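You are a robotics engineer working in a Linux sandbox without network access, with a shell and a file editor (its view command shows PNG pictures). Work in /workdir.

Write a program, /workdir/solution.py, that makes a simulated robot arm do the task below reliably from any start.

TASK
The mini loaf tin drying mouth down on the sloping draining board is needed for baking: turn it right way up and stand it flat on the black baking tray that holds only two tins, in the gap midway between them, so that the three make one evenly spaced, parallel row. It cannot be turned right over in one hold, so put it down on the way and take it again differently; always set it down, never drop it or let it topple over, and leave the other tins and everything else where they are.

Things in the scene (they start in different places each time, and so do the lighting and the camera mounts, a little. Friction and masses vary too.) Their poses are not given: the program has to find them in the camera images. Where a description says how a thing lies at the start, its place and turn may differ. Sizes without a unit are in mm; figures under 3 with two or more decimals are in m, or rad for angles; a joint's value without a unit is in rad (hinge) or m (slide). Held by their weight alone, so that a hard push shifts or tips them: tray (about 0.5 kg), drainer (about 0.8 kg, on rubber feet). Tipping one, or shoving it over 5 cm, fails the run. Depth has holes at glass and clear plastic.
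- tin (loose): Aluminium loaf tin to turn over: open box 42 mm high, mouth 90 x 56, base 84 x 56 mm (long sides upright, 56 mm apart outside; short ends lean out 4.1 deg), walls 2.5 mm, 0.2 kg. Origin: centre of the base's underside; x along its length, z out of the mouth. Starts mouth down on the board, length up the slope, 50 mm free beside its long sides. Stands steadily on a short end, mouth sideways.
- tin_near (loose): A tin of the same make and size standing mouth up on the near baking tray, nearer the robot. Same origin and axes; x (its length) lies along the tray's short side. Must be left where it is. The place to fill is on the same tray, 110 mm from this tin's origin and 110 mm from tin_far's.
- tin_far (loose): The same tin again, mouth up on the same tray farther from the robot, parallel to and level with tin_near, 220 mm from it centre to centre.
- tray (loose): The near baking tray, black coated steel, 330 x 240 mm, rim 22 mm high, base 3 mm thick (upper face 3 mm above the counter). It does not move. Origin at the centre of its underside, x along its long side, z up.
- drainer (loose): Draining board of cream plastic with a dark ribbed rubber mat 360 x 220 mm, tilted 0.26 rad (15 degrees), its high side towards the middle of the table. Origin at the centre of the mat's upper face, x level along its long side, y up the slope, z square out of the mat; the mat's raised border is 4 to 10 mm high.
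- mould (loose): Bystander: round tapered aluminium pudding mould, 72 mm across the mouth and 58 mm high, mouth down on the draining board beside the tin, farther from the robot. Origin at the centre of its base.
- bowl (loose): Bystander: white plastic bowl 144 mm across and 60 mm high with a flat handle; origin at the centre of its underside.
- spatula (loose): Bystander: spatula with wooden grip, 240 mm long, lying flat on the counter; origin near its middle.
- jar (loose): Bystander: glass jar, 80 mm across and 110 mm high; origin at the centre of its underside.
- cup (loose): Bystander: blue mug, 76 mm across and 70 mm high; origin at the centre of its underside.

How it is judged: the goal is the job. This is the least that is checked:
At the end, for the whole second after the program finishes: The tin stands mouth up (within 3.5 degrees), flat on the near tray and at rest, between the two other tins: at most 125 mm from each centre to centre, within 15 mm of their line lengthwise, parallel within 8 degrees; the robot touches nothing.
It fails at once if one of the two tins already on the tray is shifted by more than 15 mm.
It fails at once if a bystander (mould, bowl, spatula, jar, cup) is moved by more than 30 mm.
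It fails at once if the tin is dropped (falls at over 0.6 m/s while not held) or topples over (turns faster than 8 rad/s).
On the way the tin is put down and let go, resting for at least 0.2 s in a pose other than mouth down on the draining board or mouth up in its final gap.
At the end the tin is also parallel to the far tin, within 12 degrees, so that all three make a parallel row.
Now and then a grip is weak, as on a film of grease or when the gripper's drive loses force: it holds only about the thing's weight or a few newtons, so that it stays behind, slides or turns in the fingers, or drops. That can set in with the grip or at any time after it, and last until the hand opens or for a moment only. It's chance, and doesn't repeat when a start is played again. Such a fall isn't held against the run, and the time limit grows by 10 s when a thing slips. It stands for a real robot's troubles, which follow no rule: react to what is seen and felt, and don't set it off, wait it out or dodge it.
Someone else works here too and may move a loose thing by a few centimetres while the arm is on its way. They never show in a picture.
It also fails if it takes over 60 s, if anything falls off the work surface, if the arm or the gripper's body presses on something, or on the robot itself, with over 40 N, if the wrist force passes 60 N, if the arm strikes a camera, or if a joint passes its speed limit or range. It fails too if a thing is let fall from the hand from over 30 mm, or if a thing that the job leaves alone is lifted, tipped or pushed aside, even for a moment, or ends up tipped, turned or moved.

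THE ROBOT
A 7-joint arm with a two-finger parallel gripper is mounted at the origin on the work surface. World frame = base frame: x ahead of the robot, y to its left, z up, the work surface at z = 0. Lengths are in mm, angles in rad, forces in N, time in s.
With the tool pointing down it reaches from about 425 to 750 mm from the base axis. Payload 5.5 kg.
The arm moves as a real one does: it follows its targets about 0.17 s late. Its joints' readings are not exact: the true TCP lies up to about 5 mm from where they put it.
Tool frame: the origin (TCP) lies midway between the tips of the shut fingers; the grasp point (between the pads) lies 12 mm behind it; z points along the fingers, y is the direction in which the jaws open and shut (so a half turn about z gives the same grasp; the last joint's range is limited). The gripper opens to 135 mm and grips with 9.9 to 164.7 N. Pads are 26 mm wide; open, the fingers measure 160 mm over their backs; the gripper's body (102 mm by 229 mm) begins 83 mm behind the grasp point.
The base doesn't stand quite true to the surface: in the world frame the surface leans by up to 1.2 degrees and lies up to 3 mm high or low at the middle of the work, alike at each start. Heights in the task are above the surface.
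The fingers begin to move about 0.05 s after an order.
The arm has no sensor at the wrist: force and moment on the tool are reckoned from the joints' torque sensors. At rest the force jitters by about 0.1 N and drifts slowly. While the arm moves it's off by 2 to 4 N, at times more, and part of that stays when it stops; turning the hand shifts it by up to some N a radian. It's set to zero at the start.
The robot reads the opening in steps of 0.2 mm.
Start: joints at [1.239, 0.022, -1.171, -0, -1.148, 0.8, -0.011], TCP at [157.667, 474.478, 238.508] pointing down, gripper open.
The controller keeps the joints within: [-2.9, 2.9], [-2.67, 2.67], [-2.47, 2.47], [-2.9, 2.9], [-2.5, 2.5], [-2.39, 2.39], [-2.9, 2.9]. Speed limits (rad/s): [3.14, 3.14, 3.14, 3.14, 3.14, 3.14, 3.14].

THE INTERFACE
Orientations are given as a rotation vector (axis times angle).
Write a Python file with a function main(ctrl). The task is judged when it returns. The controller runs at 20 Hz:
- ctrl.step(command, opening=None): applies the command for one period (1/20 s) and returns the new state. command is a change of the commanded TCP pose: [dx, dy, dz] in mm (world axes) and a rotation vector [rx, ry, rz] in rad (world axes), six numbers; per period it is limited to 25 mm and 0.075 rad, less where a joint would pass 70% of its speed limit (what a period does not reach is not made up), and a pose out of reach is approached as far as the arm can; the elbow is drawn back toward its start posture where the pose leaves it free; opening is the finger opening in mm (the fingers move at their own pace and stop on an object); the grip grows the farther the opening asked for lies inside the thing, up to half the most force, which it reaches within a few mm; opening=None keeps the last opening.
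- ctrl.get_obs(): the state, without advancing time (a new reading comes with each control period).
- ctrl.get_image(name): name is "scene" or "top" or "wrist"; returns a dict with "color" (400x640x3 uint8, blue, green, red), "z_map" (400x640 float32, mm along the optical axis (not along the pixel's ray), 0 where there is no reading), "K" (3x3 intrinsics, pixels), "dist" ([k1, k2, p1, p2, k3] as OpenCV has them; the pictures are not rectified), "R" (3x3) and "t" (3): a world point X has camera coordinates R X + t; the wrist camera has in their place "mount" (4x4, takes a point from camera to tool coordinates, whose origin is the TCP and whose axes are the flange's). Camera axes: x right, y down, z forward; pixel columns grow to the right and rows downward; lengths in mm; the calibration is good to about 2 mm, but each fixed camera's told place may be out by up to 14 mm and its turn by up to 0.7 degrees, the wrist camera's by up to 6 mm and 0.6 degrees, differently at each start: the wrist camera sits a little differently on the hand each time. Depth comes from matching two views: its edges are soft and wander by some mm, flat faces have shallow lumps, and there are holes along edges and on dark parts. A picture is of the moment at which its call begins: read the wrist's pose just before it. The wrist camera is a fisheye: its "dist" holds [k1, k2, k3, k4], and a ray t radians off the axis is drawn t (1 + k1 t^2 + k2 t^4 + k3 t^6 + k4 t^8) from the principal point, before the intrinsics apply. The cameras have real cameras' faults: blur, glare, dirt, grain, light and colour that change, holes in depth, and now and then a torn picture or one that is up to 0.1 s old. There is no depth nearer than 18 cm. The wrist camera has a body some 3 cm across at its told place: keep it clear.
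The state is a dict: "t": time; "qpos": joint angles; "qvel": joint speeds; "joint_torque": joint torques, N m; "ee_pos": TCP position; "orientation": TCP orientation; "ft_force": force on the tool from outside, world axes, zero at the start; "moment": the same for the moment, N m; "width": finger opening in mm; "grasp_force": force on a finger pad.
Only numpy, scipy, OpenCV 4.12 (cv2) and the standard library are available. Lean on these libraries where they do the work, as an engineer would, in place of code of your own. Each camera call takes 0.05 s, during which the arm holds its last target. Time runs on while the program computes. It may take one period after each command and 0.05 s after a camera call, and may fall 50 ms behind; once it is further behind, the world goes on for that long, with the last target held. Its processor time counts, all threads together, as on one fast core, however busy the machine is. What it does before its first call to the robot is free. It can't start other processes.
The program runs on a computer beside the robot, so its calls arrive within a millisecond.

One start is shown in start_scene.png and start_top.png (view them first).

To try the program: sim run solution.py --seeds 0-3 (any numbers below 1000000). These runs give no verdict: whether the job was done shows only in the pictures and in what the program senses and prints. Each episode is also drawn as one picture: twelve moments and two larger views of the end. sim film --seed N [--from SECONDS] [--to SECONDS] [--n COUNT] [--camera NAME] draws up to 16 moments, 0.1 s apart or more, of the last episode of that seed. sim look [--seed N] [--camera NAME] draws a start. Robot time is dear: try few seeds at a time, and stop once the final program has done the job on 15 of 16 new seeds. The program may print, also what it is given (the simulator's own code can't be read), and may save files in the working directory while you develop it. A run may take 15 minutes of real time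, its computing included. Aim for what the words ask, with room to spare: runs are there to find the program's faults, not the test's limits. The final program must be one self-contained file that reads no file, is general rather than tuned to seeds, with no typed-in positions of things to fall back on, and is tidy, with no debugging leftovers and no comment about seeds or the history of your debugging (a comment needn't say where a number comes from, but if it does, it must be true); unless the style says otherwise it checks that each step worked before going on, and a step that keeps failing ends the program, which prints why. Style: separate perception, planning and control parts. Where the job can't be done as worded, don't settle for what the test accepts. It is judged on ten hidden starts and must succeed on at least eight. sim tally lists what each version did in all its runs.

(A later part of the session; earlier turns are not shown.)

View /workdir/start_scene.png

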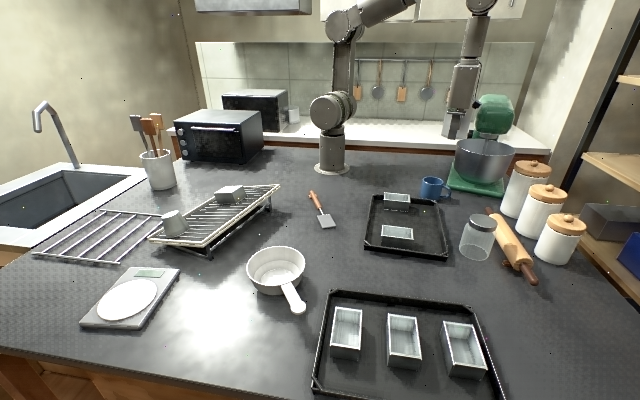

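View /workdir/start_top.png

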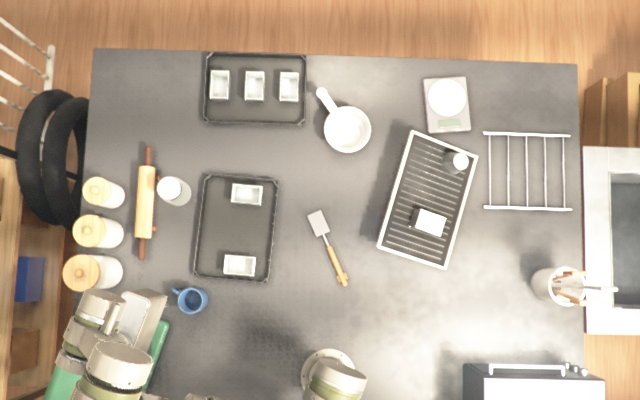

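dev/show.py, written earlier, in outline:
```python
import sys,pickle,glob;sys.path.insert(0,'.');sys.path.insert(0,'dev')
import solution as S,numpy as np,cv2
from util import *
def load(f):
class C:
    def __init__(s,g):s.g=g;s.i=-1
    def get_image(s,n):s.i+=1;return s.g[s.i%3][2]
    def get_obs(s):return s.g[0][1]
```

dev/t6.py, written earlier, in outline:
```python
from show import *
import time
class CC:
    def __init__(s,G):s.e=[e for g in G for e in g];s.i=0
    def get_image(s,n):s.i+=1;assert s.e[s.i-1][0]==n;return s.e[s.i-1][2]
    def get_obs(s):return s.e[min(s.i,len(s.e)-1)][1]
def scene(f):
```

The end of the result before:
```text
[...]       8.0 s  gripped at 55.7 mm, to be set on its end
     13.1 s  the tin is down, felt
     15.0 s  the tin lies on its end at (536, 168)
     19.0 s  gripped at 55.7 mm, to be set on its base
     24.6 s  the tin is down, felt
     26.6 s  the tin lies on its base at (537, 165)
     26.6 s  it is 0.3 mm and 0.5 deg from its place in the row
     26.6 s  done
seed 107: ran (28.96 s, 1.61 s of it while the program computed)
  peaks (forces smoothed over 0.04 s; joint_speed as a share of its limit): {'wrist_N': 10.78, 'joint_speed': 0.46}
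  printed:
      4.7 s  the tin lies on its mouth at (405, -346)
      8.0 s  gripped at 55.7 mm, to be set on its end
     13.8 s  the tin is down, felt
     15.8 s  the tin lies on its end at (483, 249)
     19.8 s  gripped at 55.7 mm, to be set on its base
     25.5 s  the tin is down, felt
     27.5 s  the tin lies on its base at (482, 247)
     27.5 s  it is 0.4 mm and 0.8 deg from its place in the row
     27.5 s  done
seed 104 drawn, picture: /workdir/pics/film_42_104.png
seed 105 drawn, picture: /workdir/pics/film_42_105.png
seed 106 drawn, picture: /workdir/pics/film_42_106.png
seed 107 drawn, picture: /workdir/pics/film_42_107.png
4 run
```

```bash
cd /workdir; sim run dev/rec.py --seeds 102; python3 dev/show.py $(ls -t data/r_*pkl|head -1); python3 - <<'E'
import sys,glob,os;sys.path.insert(0,'dev')
from show import *
V,st,cam=views(max(glob.glob('data/r_*pkl'),key=os.path.getmtime))
for v,o,al in V:
    if o['grasp_force']<1 and 14<o['t']<22:
        print(o['t'])
        for a in al:print('  ',S.apply(a[1],S.TIN_CENTRE),a[1][2,:3],np.array(a[2:5]))
E
```

View /workdir/pics/a.png

```text
seed 102: ran (42.14 s, 3.49 s of it while the program computed)
  peaks (forces smoothed over 0.04 s; joint_speed as a share of its limit): {'wrist_N': 22.09, 'joint_speed': 0.5}
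  printed:
      4.7 s  the tin lies on its mouth at (512, -295)
      8.1 s  gripped at 55.7 mm, to be set on its end
     13.9 s  the tin is down, felt
     16.0 s  the tin is not where it should be
     17.6 s  the tin lies on its end at (485, 274), leaning by 10 deg
     20.0 s  the tin is 6 mm from where it was
     22.7 s  gripped at 55.7 mm, to be set on its base
     26.1 s  the tin has slipped by 10 mm and 19 deg
     29.2 s  the tin is down, felt
     31.2 s  the tin lies on its base at (481, 294)
     31.2 s  it is 14.8 mm and 0.4 deg from its place in the row
     34.7 s  gripped at 55.7 mm, to be set on its base
     38.8 s  the tin is down, felt
     40.7 s  the tin lies on its base at (479, 275)
     40.7 s  it is 0.9 mm and 0.3 deg from its place in the row
     40.7 s  done
    /workdir/data/r_1799227124_37168
seed 102 drawn, picture: /workdir/pics/film_43_102.png
1 run
16.0
   [371.05 261.47  25.51] [-0.   -0.02  1.  ] [152.19   0.53   0.96]
   [588.53 295.13  22.62] [-0.   -0.02  1.  ] [159.68   0.61   0.98]
   [480.64 279.06  47.64] [ 1.   -0.01  0.05] [120.57   0.37   1.  ]
   [480.64 279.06  47.64] [ 1.   -0.01  0.05] [120.57   0.37   1.  ]
   [480.62 279.06  47.65] [ 1.   -0.01  0.05] [120.62   0.37   1.  ]
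   [480.38 278.91  48.11] [ 1.   -0.02  0.08] [117.44   0.36   1.  ]
17.65
   [483.7  275.09  42.58] [-1.   -0.07 -0.01] [196.21   0.85   0.86]
   [484.1  274.5   43.58] [-1.    0.08  0.03] [175.85   0.89   0.7 ]
   [481.42 275.38  42.95] [-1.   -0.03  0.02] [181.78   0.78   0.93]
   [488.93 266.87  44.36] [-0.99  0.07  0.09] [43.16  0.59  0.47]
   [484.94 273.86  43.52] [-1.    0.08  0.05] [127.98   0.87   0.65]
   [484.61 274.05  43.65] [-1.    0.08  0.04] [170.36   0.9    0.65]
   [484.07 273.77  42.9 ] [-1.   -0.06 -0.04] [193.68   0.84   0.92]
   [488.91 266.83  44.53] [-0.99  0.07  0.08] [40.77  0.59  0.46]
   [480.04 275.37  43.1 ] [-1.    0.    0.03] [161.48   0.7    0.99]
   [491.61 259.06  61.17] [-0.92  0.09 -0.38] [-48.34   0.59   0.11]
   [491.83 258.94  59.74] [-0.92  0.09 -0.38] [-48.76   0.59   0.11]
   [496.77 260.89  54.67] [-0.89  0.27 -0.38] [-29.77   0.65   0.12]
   [499.62 249.8   26.27] [-0.35  0.07  0.93] [-27.58   0.45   0.25]
   [500.43 250.9   30.84] [-0.48  0.09  0.87] [-47.54   0.44   0.21]
   [491.01 259.33  66.6 ] [-0.94 -0.09  0.34] [-44.85   0.59   0.03]
   [488.85 249.8   55.86] [-0.93 -0.37 -0.08] [-67.88   0.48   0.11]
   [491.27 258.93  61.44] [-0.92  0.08 -0.38] [-48.02   0.6    0.11]
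   [499.75 249.9   25.55] [-0.34  0.08  0.94] [-18.     0.45   0.27]
   [501.92 256.17  20.07] [-0.07 -0.19  0.98] [-2.42  0.56  0.21]
   [516.82 280.11  16.77] [-0.26  0.08  0.96] [-30.33   0.39   0.2 ]
   [516.97 278.85  17.57] [-0.28 -0.05  0.96] [-14.53   0.43   0.25]
   [501.81 283.39   4.5 ] [0.04 0.34 0.94] [-29.28   0.48   0.17]
   [505.54 282.16  35.24] [ 0.22 -0.98  0.03] [-0.95  0.61  0.03]
   [502.13 256.28  23.88] [-0.21 -0.04  0.98] [-13.72   0.46   0.25]
   [498.62 283.92  50.23] [ 0.32 -0.94 -0.11] [-28.5    0.41   0.33]
   [491.56 277.88  55.09] [-0.13 -0.99 -0.06] [29.1   0.47  0.59]
   [494.04 284.86  59.17] [ 0.03 -0.99  0.11] [62.86  0.57  0.65]
   [503.08 282.05  51.29] [-0.84  0.53 -0.09] [2.43 0.7  0.12]
   [502.84 281.36  53.9 ] [-0.84 -0.52  0.13] [-2.33  0.71  0.11]
   [503.27 281.98  50.16] [-0.84  0.53 -0.09] [1.28 0.7  0.12]
   [505.   279.25  48.02] [-0.83 -0.52  0.21] [1.32 0.69 0.12]
   [506.02 284.42  43.81] [ 0.43 -0.9   0.07] [7.11 0.63 0.22]
   [506.71 283.23  43.06] [-0.51 -0.85 -0.09] [10.56  0.62  0.24]
   [502.38 283.05  52.58] [-0.85 -0.53  0.07] [0.52 0.69 0.12]
   [503.59 277.88  50.95] [-0.85  0.5  -0.17] [-2.26  0.68  0.11]
   [506.81 282.61  44.88] [-0.51 -0.85 -0.12] [14.4   0.62  0.26]
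   [482.04 287.87  25.38] [ 0.28 -0.05  0.96] [6.25 0.53 0.28]
   [500.47 277.83  56.02] [ 0.07 -0.97 -0.21] [83.29  0.74  0.34]
   [499.59 277.3   56.61] [ 0.09 -0.98 -0.2 ] [78.92  0.72  0.35]
   [497.81 280.32  56.92] [-0.07 -0.99  0.15] [72.65  0.8   0.36]
   [499.79 279.47  55.99] [-0.02 -0.99  0.17] [68.19  0.8   0.33]
   [489.07 270.82  47.52] [-0.98 -0.01 -0.21] [120.6    0.83   0.53]
   [492.76 277.59  67.39] [-0.96  0.18 -0.21] [-11.64   0.62   0.12]
   [498.52 281.84  39.29] [ 0.01 -0.22  0.98] [-11.31   0.56   0.03]
   [484.97 274.18  43.38] [-1.   -0.08 -0.05] [197.08   0.87   0.88]
   [501.69 278.41  56.98] [ 0.17 -0.96 -0.23] [39.04  0.69  0.25]
   [497.79 281.34  57.34] [-0.07 -0.99  0.09] [84.04  0.81  0.41]
   [503.27 279.11  57.45] [ 0.25 -0.94 -0.23] [37.27  0.71  0.22]
   [498.19 281.19  57.67] [-0.07 -0.99  0.09] [85.28  0.81  0.45]
   [481.67 274.84  43.84] [-1.   -0.04 -0.01] [193.77   0.82   0.93]
   [498.8  285.32  56.99] [-0.19 -0.93  0.33] [-8.67  0.58  0.21]
   [524.11 290.44  64.03] [-0.91 -0.1   0.4 ] [-70.18   0.4    0.06]
   [499.99 286.97  57.48] [ 0.27 -0.91 -0.32] [-8.83  0.57  0.19]
   [481.78 275.39  42.91] [-1.   -0.03  0.01] [184.54   0.8    0.9 ]
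   [501.86 283.75  57.93] [-0.3  -0.95  0.07] [7.62 0.7  0.24]
   [500.71 282.7   58.08] [ 0.23 -0.97 -0.07] [13.97  0.72  0.28]
   [506.02 283.83  60.81] [-0.43 -0.9   0.05] [12.58  0.56  0.23]
   [503.64 283.46  59.69] [ 0.4  -0.91 -0.07] [-1.28  0.57  0.22]
   [487.77 274.45  45.54] [-0.98  0.16  0.06] [133.21   0.97   0.55]
   [520.7  283.6   55.28] [-0.92  0.39 -0.07] [14.52  0.61  0.34]
   [520.95 284.33  55.83] [-0.91  0.4  -0.06] [60.45  0.71  0.34]
   [508.36 272.34  49.74] [-0.33  0.19 -0.93] [-67.65   0.5    0.03]
   [481.93 277.19  42.6 ] [-1.    0.06 -0.05] [173.71   0.81   0.86]
19.9833
   [370.85 254.83  22.54] [-0.   -0.02  1.  ] [133.36   0.98   1.  ]
   [588.69 286.16  18.05] [-0.   -0.02  1.  ] [213.37   0.8    1.  ]
   [480.66 269.82  43.75] [-1.    0.01  0.03] [238.17   0.9    0.97]
   [480.17 270.29  43.43] [-1.    0.02  0.08] [230.94   0.88   0.96]
20.8833
   [370.71 253.95  22.5 ] [-0.   -0.02  1.  ] [107.48   0.98   1.  ]
   [588.4  285.56  18.32] [-0.   -0.02  1.  ] [202.7    0.74   0.99]
   [480.48 269.37  43.8 ] [-1.    0.03  0.03] [185.97   0.71   0.98]
   [479.72 271.3   43.64] [-1.    0.02  0.08] [157.86   0.66   0.99]
```

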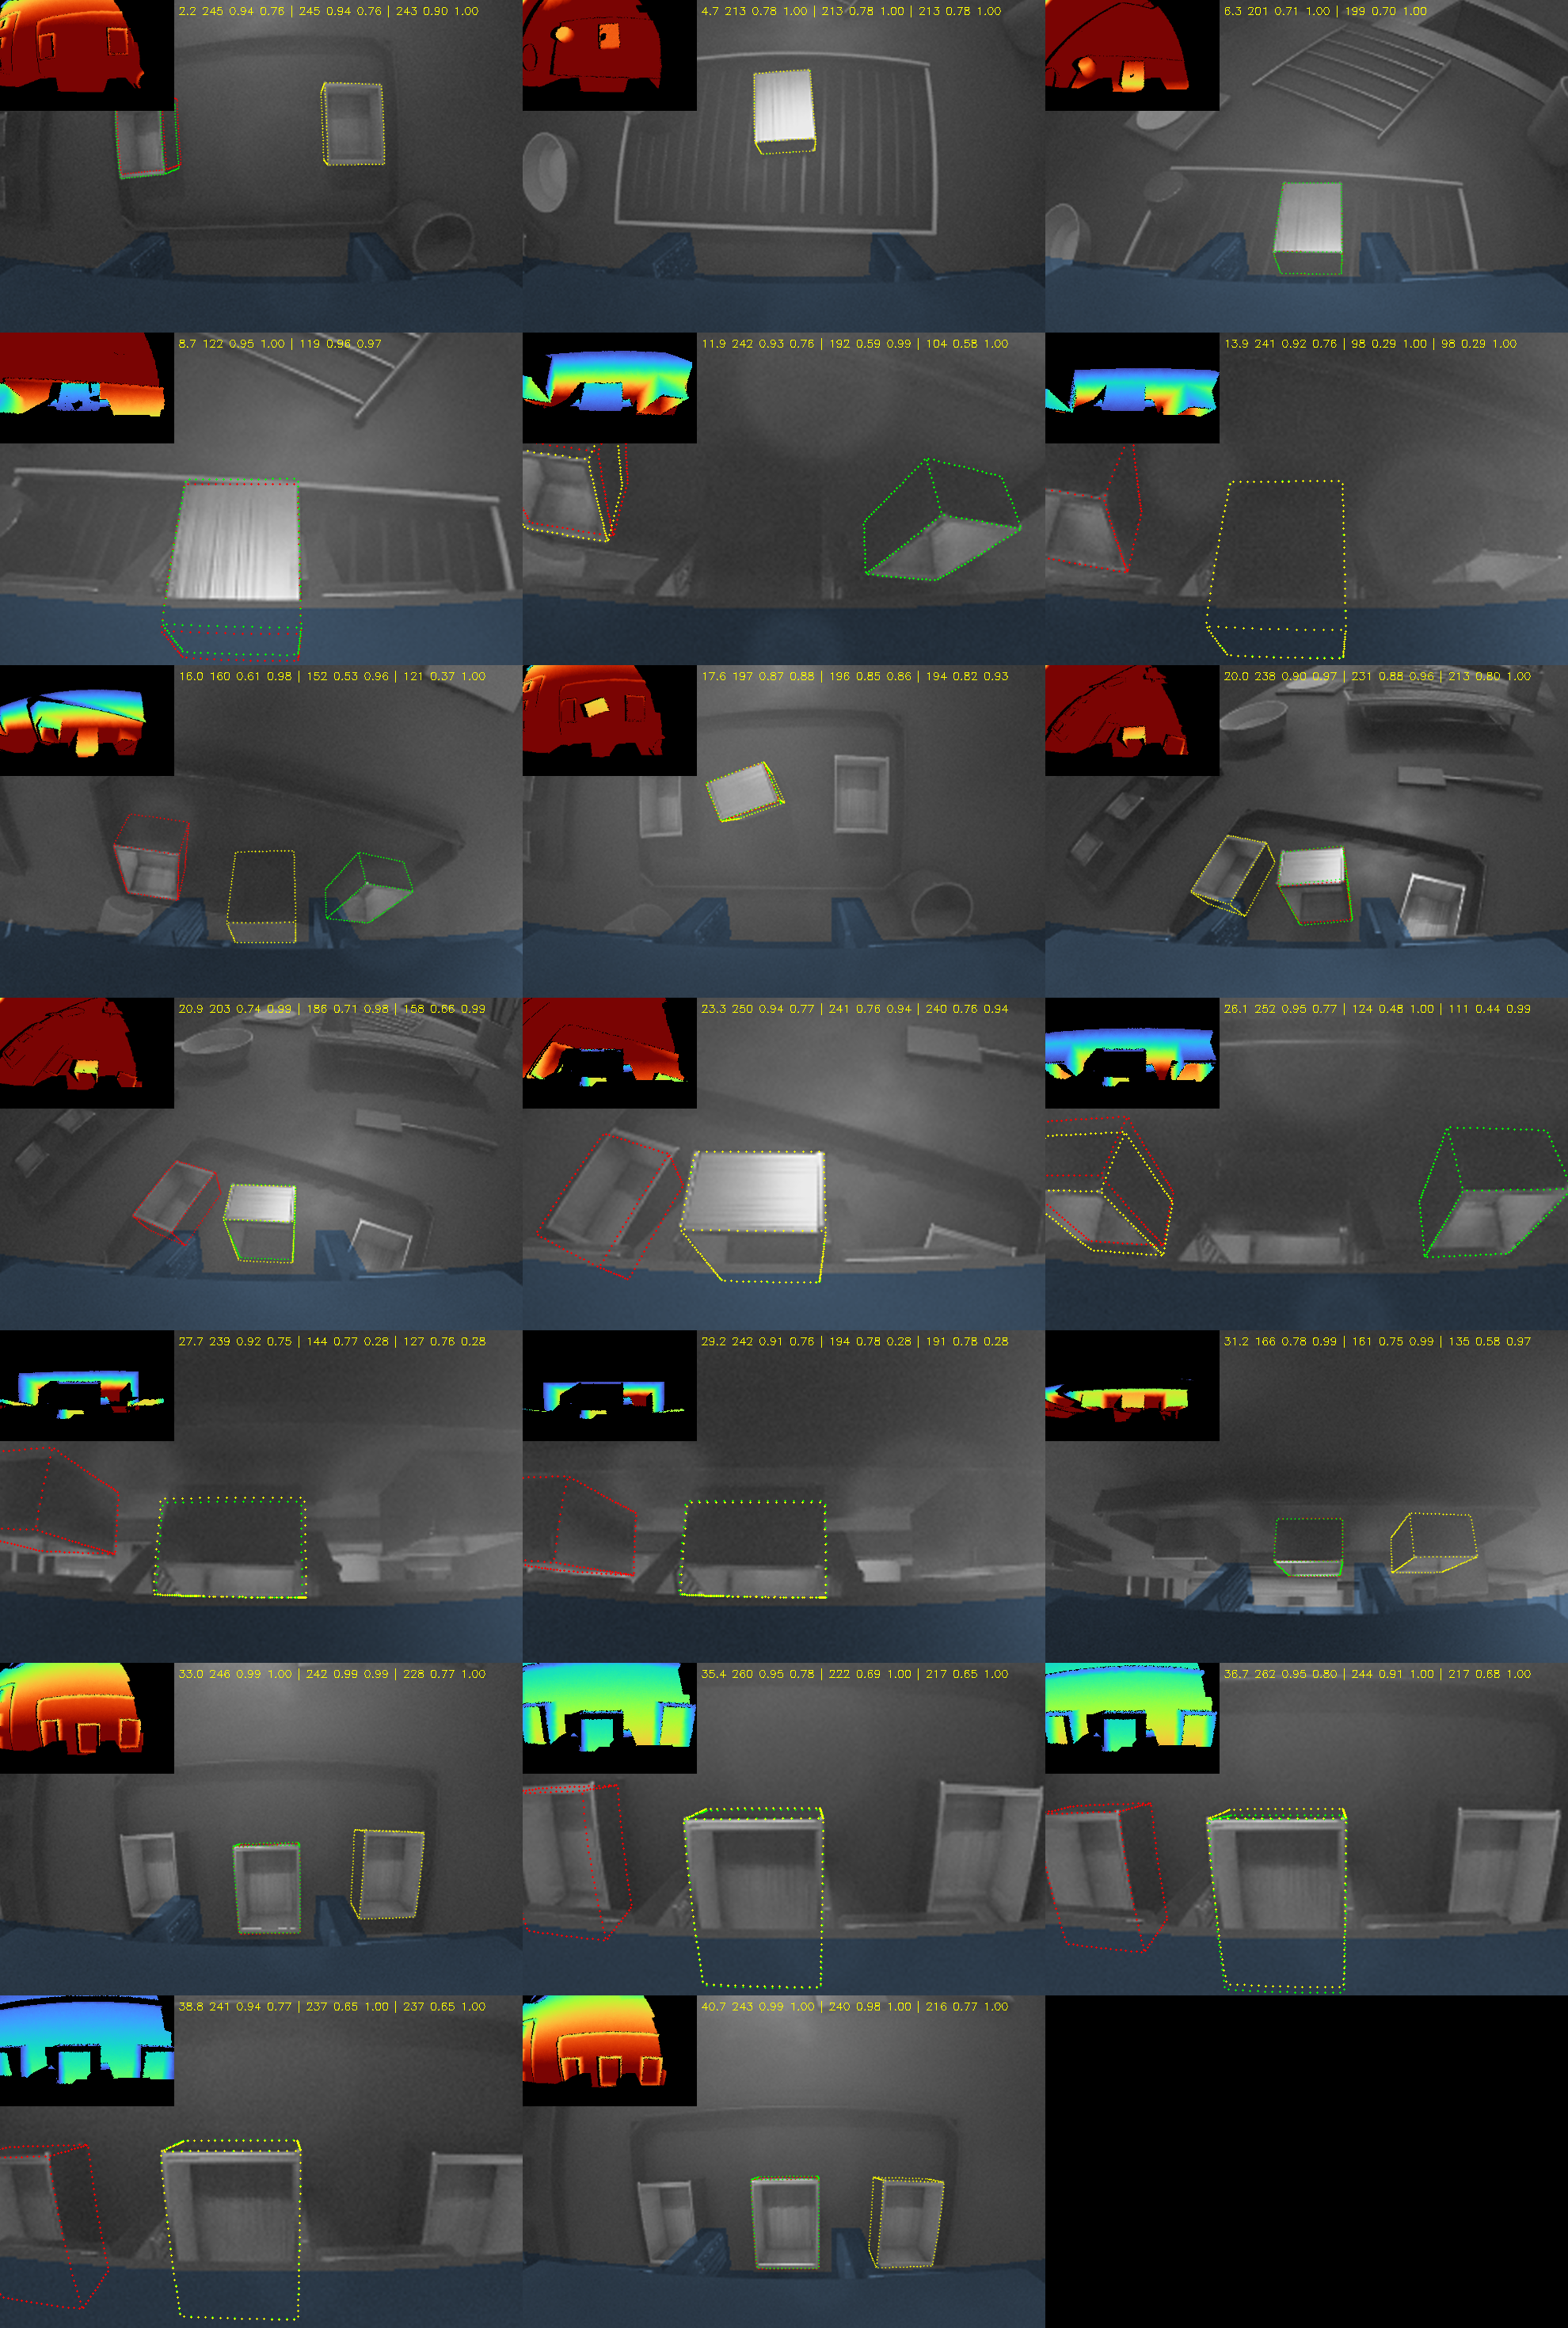

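```bash
cd /workdir; cat > dev/t9.py <<'E'
from t6 import *
import os
def replay(f):
    """yield in-hand checks: (t, views, tool, expected)"""
    G,st=load(f);c=CC(G);cam=S.Cameras(c);sc=S.Scene(cam,P(c.get_obs()));sc.measure_row(cam.wrist(),sc.row)
    while c.i<len(c.e)-2:
        o=c.get_obs();al=c.e[c.i+2][3];h=o['grasp_force']>.3;v=cam.wrist(h);tool=P(o)
        side=c.i<len(c.e) and c.e[c.i][0]=='scene'
        if not h:
            if np.linalg.norm(tool[:3,3]-sc.row[:3,3])<220:sc.track_row(v)
            if side:c.i+=3
            continue
        ex=[a[0] for a in al if np.linalg.norm(S.apply(S.inv(tool)@a[0],S.TIN_CENTRE))<62]
        V=[v]
        if side:
            sc.track_row(v);g=c.get_obs;c.get_obs=lambda:o;V.append(sc.side_view());del c.get_obs
        if ex:yield o['t'],V,tool,ex[0],sc
if __name__=='__main__':
    I=[]
    for t,V,tool,ex,sc in replay(sys.argv[1]):
        b=S.search_in_hand(V,tool,ex)
        r=lambda T:[np.ravel(S.weigh(v,S.FINE_TIN,T,np.zeros((1,3)),3.)) for v in V]
        print(t,r(ex),'|',np.multiply(S.Tin.gap(b.tin,ex),(1,57)),r(b.tin),[np.median(np.hypot(*np.gradient(v.smooth))[v.clear]).round(2) for v in V])
        if len(V)>1:
            v=V[1];u,w=map(int,v.pixels(tool[:3,3]));box=(u-35,w-30,u+35,w+40);g=draw(S,v,[b.tin,ex]+S.row_tins(sc.row),4,box)
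            z=S.apply(S.inv(v.camera),tool[:3,3])[2];v.grey=np.clip((v.depth-z+70)*1.5,0,255);I.append(np.vstack([g,draw(S,v,[b.tin,ex],4,box)]))
    cv2.imwrite('pics/a.png',grid(I,6))
E
python3 dev/t9.py data/r_1799227124_37168
```

View /workdir/pics/a.png

```text
8.7417 [array([115.37,   0.97,   0.99])] | [34.29 82.87] [array([120.03,   0.72,   0.8 ])] [np.float32(0.77)]
11.8917 [array([45.98,  0.27,  1.  ]), array([24.95,  0.65,  0.55])] | [2.79 0.32] [array([46.06,  0.27,  0.97]), array([17.82,  0.6 ,  0.54])] [np.float32(0.81), np.float32(1.23)]
13.8667 [array([48.03,  0.29,  1.  ]), array([40.09,  0.76,  0.54])] | [2.82 0.4 ] [array([55.25,  0.29,  1.  ]), array([43.21,  0.74,  0.56])] [np.float32(0.82), np.float32(1.24)]
23.3333 [array([65.99,  0.73,  1.  ]), array([136.44,   0.77,   0.75])] | [3.31 2.71] [array([77.38,  0.75,  0.94]), array([167.96,   0.81,   0.85])] [np.float32(0.81), np.float32(1.19)]
26.125 [array([4.09, 0.38, 1.  ]), array([-23.62,   0.48,   0.36])] | [11.16 19.1 ] [array([54.25,  0.66,  0.28]), array([53.59,  0.68,  0.63])] [np.float32(0.81), np.float32(1.23)]
27.6917 [array([74.63,  0.75,  0.28]), array([48.66,  0.57,  0.73])] | [10.51 16.11] [array([19.69,  0.43,  1.  ]), array([73.7 ,  0.66,  0.74])] [np.float32(0.73), np.float32(1.26)]
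29.2333 [array([75.79,  0.75,  0.28]), array([96.23,  0.71,  0.85])] | [9.08 0.  ] [array([81.73,  0.78,  0.28]), array([104.86,   0.79,   0.75])] [np.float32(0.8), np.float32(1.27)]
35.3667 [array([100.95,   0.69,   1.  ]), array([114.32,   0.78,   0.81])] | [0.39 1.85] [array([103.81,   0.7 ,   1.  ]), array([123.17,   0.78,   0.84])] [np.float32(0.79), np.float32(1.22)]
36.675 [array([100.54,   0.69,   1.  ]), array([130.17,   0.84,   0.78])] | [1.57 4.67] [array([138.95,   0.9 ,   0.98]), array([109.66,   0.81,   0.7 ])] [np.float32(0.82), np.float32(1.22)]
38.8083 [array([98.92,  0.68,  1.  ]), array([143.68,   0.9 ,   0.78])] | [0.95 0.33] [array([93.77,  0.65,  1.  ]), array([143.95,   0.91,   0.75])] [np.float32(0.84), np.float32(1.22)]
```

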